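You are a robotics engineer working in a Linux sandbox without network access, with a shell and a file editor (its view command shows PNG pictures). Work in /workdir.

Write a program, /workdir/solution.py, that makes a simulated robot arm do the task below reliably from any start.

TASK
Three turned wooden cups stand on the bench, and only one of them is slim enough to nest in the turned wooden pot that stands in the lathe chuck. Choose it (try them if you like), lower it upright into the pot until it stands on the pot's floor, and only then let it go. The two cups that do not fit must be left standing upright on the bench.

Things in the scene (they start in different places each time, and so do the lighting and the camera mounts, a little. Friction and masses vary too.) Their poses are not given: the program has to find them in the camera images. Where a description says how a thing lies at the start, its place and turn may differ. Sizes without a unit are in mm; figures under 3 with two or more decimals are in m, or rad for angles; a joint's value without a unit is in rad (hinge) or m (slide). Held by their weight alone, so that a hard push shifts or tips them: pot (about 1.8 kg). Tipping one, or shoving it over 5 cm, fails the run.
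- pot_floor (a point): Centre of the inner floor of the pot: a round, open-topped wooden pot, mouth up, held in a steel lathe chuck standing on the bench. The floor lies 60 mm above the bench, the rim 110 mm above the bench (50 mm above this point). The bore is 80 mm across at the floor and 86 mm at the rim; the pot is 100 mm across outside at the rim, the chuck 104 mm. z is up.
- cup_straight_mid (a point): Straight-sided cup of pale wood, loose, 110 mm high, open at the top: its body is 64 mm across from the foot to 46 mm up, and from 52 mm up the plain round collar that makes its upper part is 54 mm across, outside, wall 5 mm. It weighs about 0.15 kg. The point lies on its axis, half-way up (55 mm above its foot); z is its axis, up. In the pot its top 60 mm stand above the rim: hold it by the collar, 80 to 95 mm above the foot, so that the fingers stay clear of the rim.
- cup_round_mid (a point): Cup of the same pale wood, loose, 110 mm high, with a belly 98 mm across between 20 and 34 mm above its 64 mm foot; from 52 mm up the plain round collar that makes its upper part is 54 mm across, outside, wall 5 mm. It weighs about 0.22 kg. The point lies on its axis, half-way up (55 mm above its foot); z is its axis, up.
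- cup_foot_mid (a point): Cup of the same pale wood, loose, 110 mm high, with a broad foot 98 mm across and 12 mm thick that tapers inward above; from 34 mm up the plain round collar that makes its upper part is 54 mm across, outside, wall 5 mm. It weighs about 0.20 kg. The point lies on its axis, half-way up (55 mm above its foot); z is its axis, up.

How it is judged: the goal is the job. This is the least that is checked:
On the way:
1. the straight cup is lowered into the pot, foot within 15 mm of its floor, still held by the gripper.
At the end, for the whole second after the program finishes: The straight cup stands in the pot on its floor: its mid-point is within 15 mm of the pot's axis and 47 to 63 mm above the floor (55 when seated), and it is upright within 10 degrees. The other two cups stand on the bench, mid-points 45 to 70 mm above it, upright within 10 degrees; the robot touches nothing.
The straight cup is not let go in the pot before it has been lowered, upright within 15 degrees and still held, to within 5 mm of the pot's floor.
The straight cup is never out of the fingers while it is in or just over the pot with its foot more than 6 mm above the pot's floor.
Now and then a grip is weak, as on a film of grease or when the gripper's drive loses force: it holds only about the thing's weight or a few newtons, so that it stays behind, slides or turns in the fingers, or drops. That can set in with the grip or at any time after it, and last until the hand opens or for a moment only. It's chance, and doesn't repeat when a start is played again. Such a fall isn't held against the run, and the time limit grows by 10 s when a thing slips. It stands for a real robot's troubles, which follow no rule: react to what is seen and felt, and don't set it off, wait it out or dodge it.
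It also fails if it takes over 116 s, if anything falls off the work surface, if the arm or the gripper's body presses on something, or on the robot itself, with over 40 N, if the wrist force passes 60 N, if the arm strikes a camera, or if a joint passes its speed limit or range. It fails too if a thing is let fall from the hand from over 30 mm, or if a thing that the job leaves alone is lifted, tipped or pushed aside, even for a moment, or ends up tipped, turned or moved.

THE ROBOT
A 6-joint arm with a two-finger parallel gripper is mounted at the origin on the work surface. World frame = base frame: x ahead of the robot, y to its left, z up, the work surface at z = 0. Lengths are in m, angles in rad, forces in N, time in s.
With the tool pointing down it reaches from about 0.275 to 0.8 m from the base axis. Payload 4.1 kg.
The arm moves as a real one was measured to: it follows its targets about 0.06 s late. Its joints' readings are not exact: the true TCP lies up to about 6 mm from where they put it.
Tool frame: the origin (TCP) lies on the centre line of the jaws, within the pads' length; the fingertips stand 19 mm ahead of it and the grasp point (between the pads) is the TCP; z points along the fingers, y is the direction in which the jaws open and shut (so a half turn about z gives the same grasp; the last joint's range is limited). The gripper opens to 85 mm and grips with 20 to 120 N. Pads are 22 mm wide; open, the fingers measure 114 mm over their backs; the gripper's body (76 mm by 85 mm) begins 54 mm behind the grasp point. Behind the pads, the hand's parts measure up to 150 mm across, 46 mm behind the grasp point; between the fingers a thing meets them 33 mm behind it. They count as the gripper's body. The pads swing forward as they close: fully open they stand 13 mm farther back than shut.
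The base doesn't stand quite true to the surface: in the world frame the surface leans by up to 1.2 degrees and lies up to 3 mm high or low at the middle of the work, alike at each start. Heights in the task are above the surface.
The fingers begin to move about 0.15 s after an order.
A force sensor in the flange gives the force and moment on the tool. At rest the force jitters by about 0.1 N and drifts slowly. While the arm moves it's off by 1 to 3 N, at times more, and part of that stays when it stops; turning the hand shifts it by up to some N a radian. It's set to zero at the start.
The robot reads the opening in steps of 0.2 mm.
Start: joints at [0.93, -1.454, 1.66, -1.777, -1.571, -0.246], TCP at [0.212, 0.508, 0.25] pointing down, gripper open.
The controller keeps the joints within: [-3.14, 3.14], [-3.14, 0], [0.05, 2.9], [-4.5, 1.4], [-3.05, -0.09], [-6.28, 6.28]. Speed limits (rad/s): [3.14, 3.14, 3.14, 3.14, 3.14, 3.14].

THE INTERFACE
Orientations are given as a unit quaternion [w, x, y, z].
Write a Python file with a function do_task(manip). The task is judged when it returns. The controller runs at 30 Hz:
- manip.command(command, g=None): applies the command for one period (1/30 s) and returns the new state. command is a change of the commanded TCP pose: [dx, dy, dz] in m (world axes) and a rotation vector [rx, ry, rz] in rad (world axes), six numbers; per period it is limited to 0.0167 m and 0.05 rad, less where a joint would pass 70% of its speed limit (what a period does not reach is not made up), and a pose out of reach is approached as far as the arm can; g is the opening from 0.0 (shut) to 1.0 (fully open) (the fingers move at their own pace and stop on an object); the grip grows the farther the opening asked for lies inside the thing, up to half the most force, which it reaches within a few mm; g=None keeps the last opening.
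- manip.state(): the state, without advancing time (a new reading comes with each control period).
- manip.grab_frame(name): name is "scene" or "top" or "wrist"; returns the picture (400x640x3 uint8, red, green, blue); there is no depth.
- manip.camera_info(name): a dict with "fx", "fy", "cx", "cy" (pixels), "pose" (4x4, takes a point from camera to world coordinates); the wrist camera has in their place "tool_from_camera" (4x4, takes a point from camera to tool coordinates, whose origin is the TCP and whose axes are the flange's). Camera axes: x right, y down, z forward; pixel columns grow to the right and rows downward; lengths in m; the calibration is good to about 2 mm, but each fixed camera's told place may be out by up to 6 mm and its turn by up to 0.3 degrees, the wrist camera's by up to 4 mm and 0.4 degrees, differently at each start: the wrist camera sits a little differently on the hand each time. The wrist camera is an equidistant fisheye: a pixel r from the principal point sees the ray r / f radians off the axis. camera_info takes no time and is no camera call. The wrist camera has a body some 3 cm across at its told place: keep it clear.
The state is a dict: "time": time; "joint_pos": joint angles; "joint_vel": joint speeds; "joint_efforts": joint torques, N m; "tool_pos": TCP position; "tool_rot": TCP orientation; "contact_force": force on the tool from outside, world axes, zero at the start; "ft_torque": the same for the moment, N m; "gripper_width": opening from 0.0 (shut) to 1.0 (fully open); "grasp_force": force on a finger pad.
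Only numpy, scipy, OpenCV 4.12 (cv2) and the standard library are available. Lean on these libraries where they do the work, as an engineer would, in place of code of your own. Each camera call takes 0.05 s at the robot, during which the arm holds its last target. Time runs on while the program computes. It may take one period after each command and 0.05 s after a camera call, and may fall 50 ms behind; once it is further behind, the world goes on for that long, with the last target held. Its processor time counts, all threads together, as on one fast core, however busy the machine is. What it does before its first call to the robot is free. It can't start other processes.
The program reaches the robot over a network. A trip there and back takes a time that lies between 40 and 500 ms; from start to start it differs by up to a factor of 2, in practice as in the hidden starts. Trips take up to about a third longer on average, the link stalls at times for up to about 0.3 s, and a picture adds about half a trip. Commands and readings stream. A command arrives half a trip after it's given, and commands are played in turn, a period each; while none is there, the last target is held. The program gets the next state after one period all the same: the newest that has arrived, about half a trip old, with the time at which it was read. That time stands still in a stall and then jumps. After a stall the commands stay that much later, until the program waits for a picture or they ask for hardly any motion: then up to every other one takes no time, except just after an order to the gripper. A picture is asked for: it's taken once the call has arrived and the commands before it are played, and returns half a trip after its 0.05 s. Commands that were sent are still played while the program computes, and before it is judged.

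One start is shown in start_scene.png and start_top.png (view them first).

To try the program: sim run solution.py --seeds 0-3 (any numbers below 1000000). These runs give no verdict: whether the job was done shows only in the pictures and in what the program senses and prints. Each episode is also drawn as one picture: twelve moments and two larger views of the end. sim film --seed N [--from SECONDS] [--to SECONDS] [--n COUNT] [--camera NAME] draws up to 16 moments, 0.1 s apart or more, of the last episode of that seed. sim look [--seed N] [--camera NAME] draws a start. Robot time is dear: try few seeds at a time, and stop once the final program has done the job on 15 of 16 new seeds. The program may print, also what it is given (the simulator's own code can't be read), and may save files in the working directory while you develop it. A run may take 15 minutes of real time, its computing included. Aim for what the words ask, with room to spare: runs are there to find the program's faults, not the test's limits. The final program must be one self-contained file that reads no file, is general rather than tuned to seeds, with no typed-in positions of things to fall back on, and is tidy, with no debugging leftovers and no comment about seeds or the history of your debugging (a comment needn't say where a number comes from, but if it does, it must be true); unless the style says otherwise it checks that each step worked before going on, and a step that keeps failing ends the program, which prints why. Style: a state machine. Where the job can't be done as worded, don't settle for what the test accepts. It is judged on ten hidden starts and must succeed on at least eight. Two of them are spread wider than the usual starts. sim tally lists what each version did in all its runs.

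View /workdir/start_scene.png

View /workdir/start_top.png

```bash
cd /workdir; ls -la; sim --help; sim run --help; sim look --help; sim film --help; nproc; python3 -V
```

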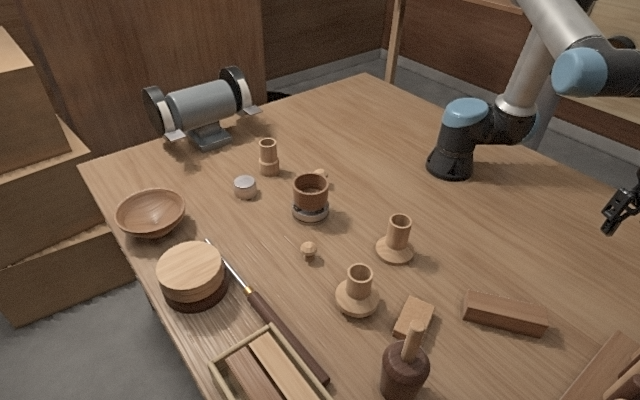

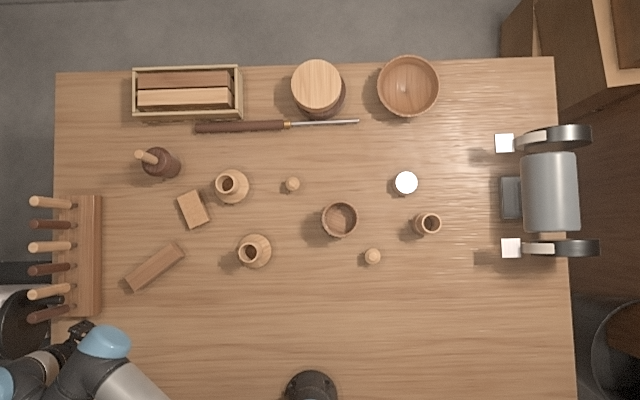

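```text
total 708
drwxr-xr-x  3 agent agent   4096 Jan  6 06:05 .
drwxr-xr-x 23 root  root    4096 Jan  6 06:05 ..
drwxr-xr-x  2 agent agent   4096 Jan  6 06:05 pics
-rw-r--r--  1 agent agent 375224 Jan  1  1970 start_scene.png
-rw-r--r--  1 agent agent 334863 Jan  1  1970 start_top.png
usage: sim [-h] {run,look,film,tally} ...

positional arguments:
  {run,look,film,tally}

options:
  -h, --help            show this help message and exit
usage: sim run [-h] [--seeds SEEDS] [--film] program

positional arguments:
  program

options:
  -h, --help     show this help message and exit
  --seeds SEEDS
  --film
usage: sim look [-h] [--seed SEED] [--camera CAMERA]

options:
  -h, --help       show this help message and exit
  --seed SEED
  --camera CAMERA
usage: sim film [-h] [--seed SEED] [--from START] [--to STOP] [--n N]
                [--camera CAMERA]

options:
  -h, --help       show this help message and exit
  --seed SEED
  --from START
  --to STOP
  --n N
  --camera CAMERA
4
Python 3.13.15
```

```bash
cd /workdir; for s in 1 2; do sim look --seed $s --camera top; done; sim look --seed 1 --camera wrist; sim look --seed 3; ls pics; python3 -c "import cv2,scipy,matplotlib;print(cv2.__version__)"
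```

```bash
cd /workdir; mkdir -p data; cat > probe.py <<'E'
import numpy as np, cv2, pickle, time, os
def do_task(m):
    s=m.state(); print(s)
    d={}
    for n in ("scene","top","wrist"):
        d[n]=(m.grab_frame(n), m.camera_info(n)); print(n,d[n][1], m.state()['time'])
    d['s']=s
    k=len(os.listdir('data'))
    pickle.dump(d,open(f'data/p{k}.pkl','wb'))
E
time sim run probe.py --seeds 0-1; ls data pics
```

```text
picture: /workdir/pics/look_1.png
picture: /workdir/pics/look_2.png
picture: /workdir/pics/look_3.png
picture: /workdir/pics/look_4.png
look_1.png
look_2.png
look_3.png
look_4.png
Traceback (most recent call last):
  File "<string>", line 1, in <module>
    import cv2,scipy,matplotlib;print(cv2.__version__)
    ^^^^^^^^^^^^^^^^^^^^^^^^^^^
ModuleNotFoundError: No module named 'matplotlib'
```

```text
seed 0: ran (3.01 s)
  peaks (forces smoothed over 0.04 s; joint_speed as a share of its limit): {'wrist_N': 0.02, 'joint_speed': 0.0}
  printed:
    {'time': 0.0, 'joint_pos': array([ 0.92988 , -1.453512,  1.660032, -1.777296, -1.5708  , -0.246144]), 'joint_vel': array([ 1.55009037e-03, -1.23673603e-03, -3.10457523e-03, -7.80511334e-04,
           -3.10697668e-03, -3.09805957e-05]), 'joint_efforts': array([-1.69012345e-01, -2.81331586e+01, -2.26432592e+01, -2.51680077e+00,
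           -1.46972981e-02,  1.85911160e-03]), 'tool_pos': array([0.21152724, 0.5076652 , 0.25029665]), 'tool_rot': array([ 5.13757283e-06,  8.32045082e-01,  5.54708015e-01, -8.95952577e-06]), 'contact_force': array([0., 0., 0.]), 'ft_torque': array([-9.06042205e-05, -1.27483033e-03,  7.71158123e-04]), 'grasp_force': 0.0, 'gripper_width': 1.0001405152224825}
    scene {'fx': 397.95202821236984, 'fy': 397.95202821236984, 'cx': 311.8087984376426, 'cy': 206.26925438882682, 'pose': array([[-0.76107559,  0.41342118, -0.49984685,  1.04350383],
           [ 0.64845698,  0.50434157, -0.57021323,  0.53822174],
           [ 0.01635531, -0.75810455, -0.65192791,  0.7567038 ],
           [ 0.        ,  0.        ,  0.        ,  1.        ]])} 0.3917
    top {'fx': 430.0468084250167, 'fy': 430.0468084250167, 'cx': 316.73801049388203, 'cy': 200.023479129954, 'pose': array([[ 0.01108177, -0.99735006,  0.07190308,  0.45505375],
           [-0.99988935, -0.01033888,  0.01069578, -0.05714004],
           [-0.00992404, -0.07201366, -0.99735427,  1.24623655],
           [ 0.        ,  0.        ,  0.        ,  1.        ]])} 0.975
    wrist {'fx': 352.8930351790712, 'fy': 352.8930351790712, 'cx': 318.0832561053122, 'cy': 199.1241709987734, 'tool_from_camera': array([[ 6.43835364e-04, -9.61400966e-01, -2.75150445e-01,
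             6.99417550e-02],
           [ 9.99999490e-01,  8.33224763e-04, -5.71425778e-04,
             1.25942528e-02],
           [ 7.78631459e-04, -2.75149937e-01,  9.61401012e-01,
            -1.25488790e-01],
           [ 0.00000000e+00,  0.00000000e+00,  0.00000000e+00,
             1.00000000e+00]])} 1.5417
seed 1: ran (2.76 s)
  peaks (forces smoothed over 0.04 s; joint_speed as a share of its limit): {'wrist_N': 0.02, 'joint_speed': 0.0}
  printed:
    {'time': 0.0, 'joint_pos': array([ 0.929904, -1.453488,  1.660008, -1.77732 , -1.570788, -0.246084]), 'joint_vel': array([-0.00069223,  0.00034395, -0.00262633,  0.00043407,  0.00313271,
            0.00279832]), 'joint_efforts': array([-1.68005799e-01, -2.81392452e+01, -2.26409619e+01, -2.51611146e+00,
           -9.56816335e-03,  4.32487416e-03]), 'tool_pos': array([0.21152231, 0.50768511, 0.25029786]), 'tool_rot': array([-4.53819252e-06,  8.32055067e-01,  5.54693038e-01,  3.34358983e-07]), 'contact_force': array([0., 0., 0.]), 'ft_torque': array([0.01477601, 0.0098501 , 0.00556776]), 'grasp_force': 0.0, 'gripper_width': 1.0001405152224825}
    scene {'fx': 397.95202821236984, 'fy': 397.95202821236984, 'cx': 311.8087984376426, 'cy': 206.26925438882682, 'pose': array([[-0.78535367,  0.41437148, -0.45990858,  1.0276571 ],
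           [ 0.61899776,  0.51624613, -0.59188826,  0.55896471],
           [-0.00783559, -0.74952399, -0.6619308 ,  0.757397  ],
           [ 0.        ,  0.        ,  0.        ,  1.        ]])} 0.3167
    top {'fx': 430.0468084250167, 'fy': 430.0468084250167, 'cx': 316.73801049388203, 'cy': 200.023479129954, 'pose': array([[ 0.01439628, -0.9970949 ,  0.07479647,  0.45433615],
           [-0.99976788, -0.01555327, -0.01490905, -0.03630142],
           [ 0.01602907, -0.07456447, -0.99708736,  1.22831455],
           [ 0.        ,  0.        ,  0.        ,  1.        ]])} 0.825
    wrist {'fx': 352.8930351790712, 'fy': 352.8930351790712, 'cx': 318.0832561053122, 'cy': 199.1241709987734, 'tool_from_camera': array([[ 6.43835364e-04, -9.61400966e-01, -2.75150445e-01,
             6.99409356e-02],
           [ 9.99999490e-01,  8.33224763e-04, -5.71425778e-04,
             1.26018404e-02],
           [ 7.78631459e-04, -2.75149937e-01,  9.61401012e-01,
            -1.25487339e-01],
           [ 0.00000000e+00,  0.00000000e+00,  0.00000000e+00,
             1.00000000e+00]])} 1.3167
2 run
data:
p0.pkl
p1.pkl

pics:
look_1.png
look_2.png
look_3.png
look_4.png

real	0m11.711s
user	0m0.053s
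sys	0m0.024s
```

View /workdir/pics/look_1.png

View /workdir/pics/look_2.png

View /workdir/pics/look_3.png

View /workdir/pics/look_4.png

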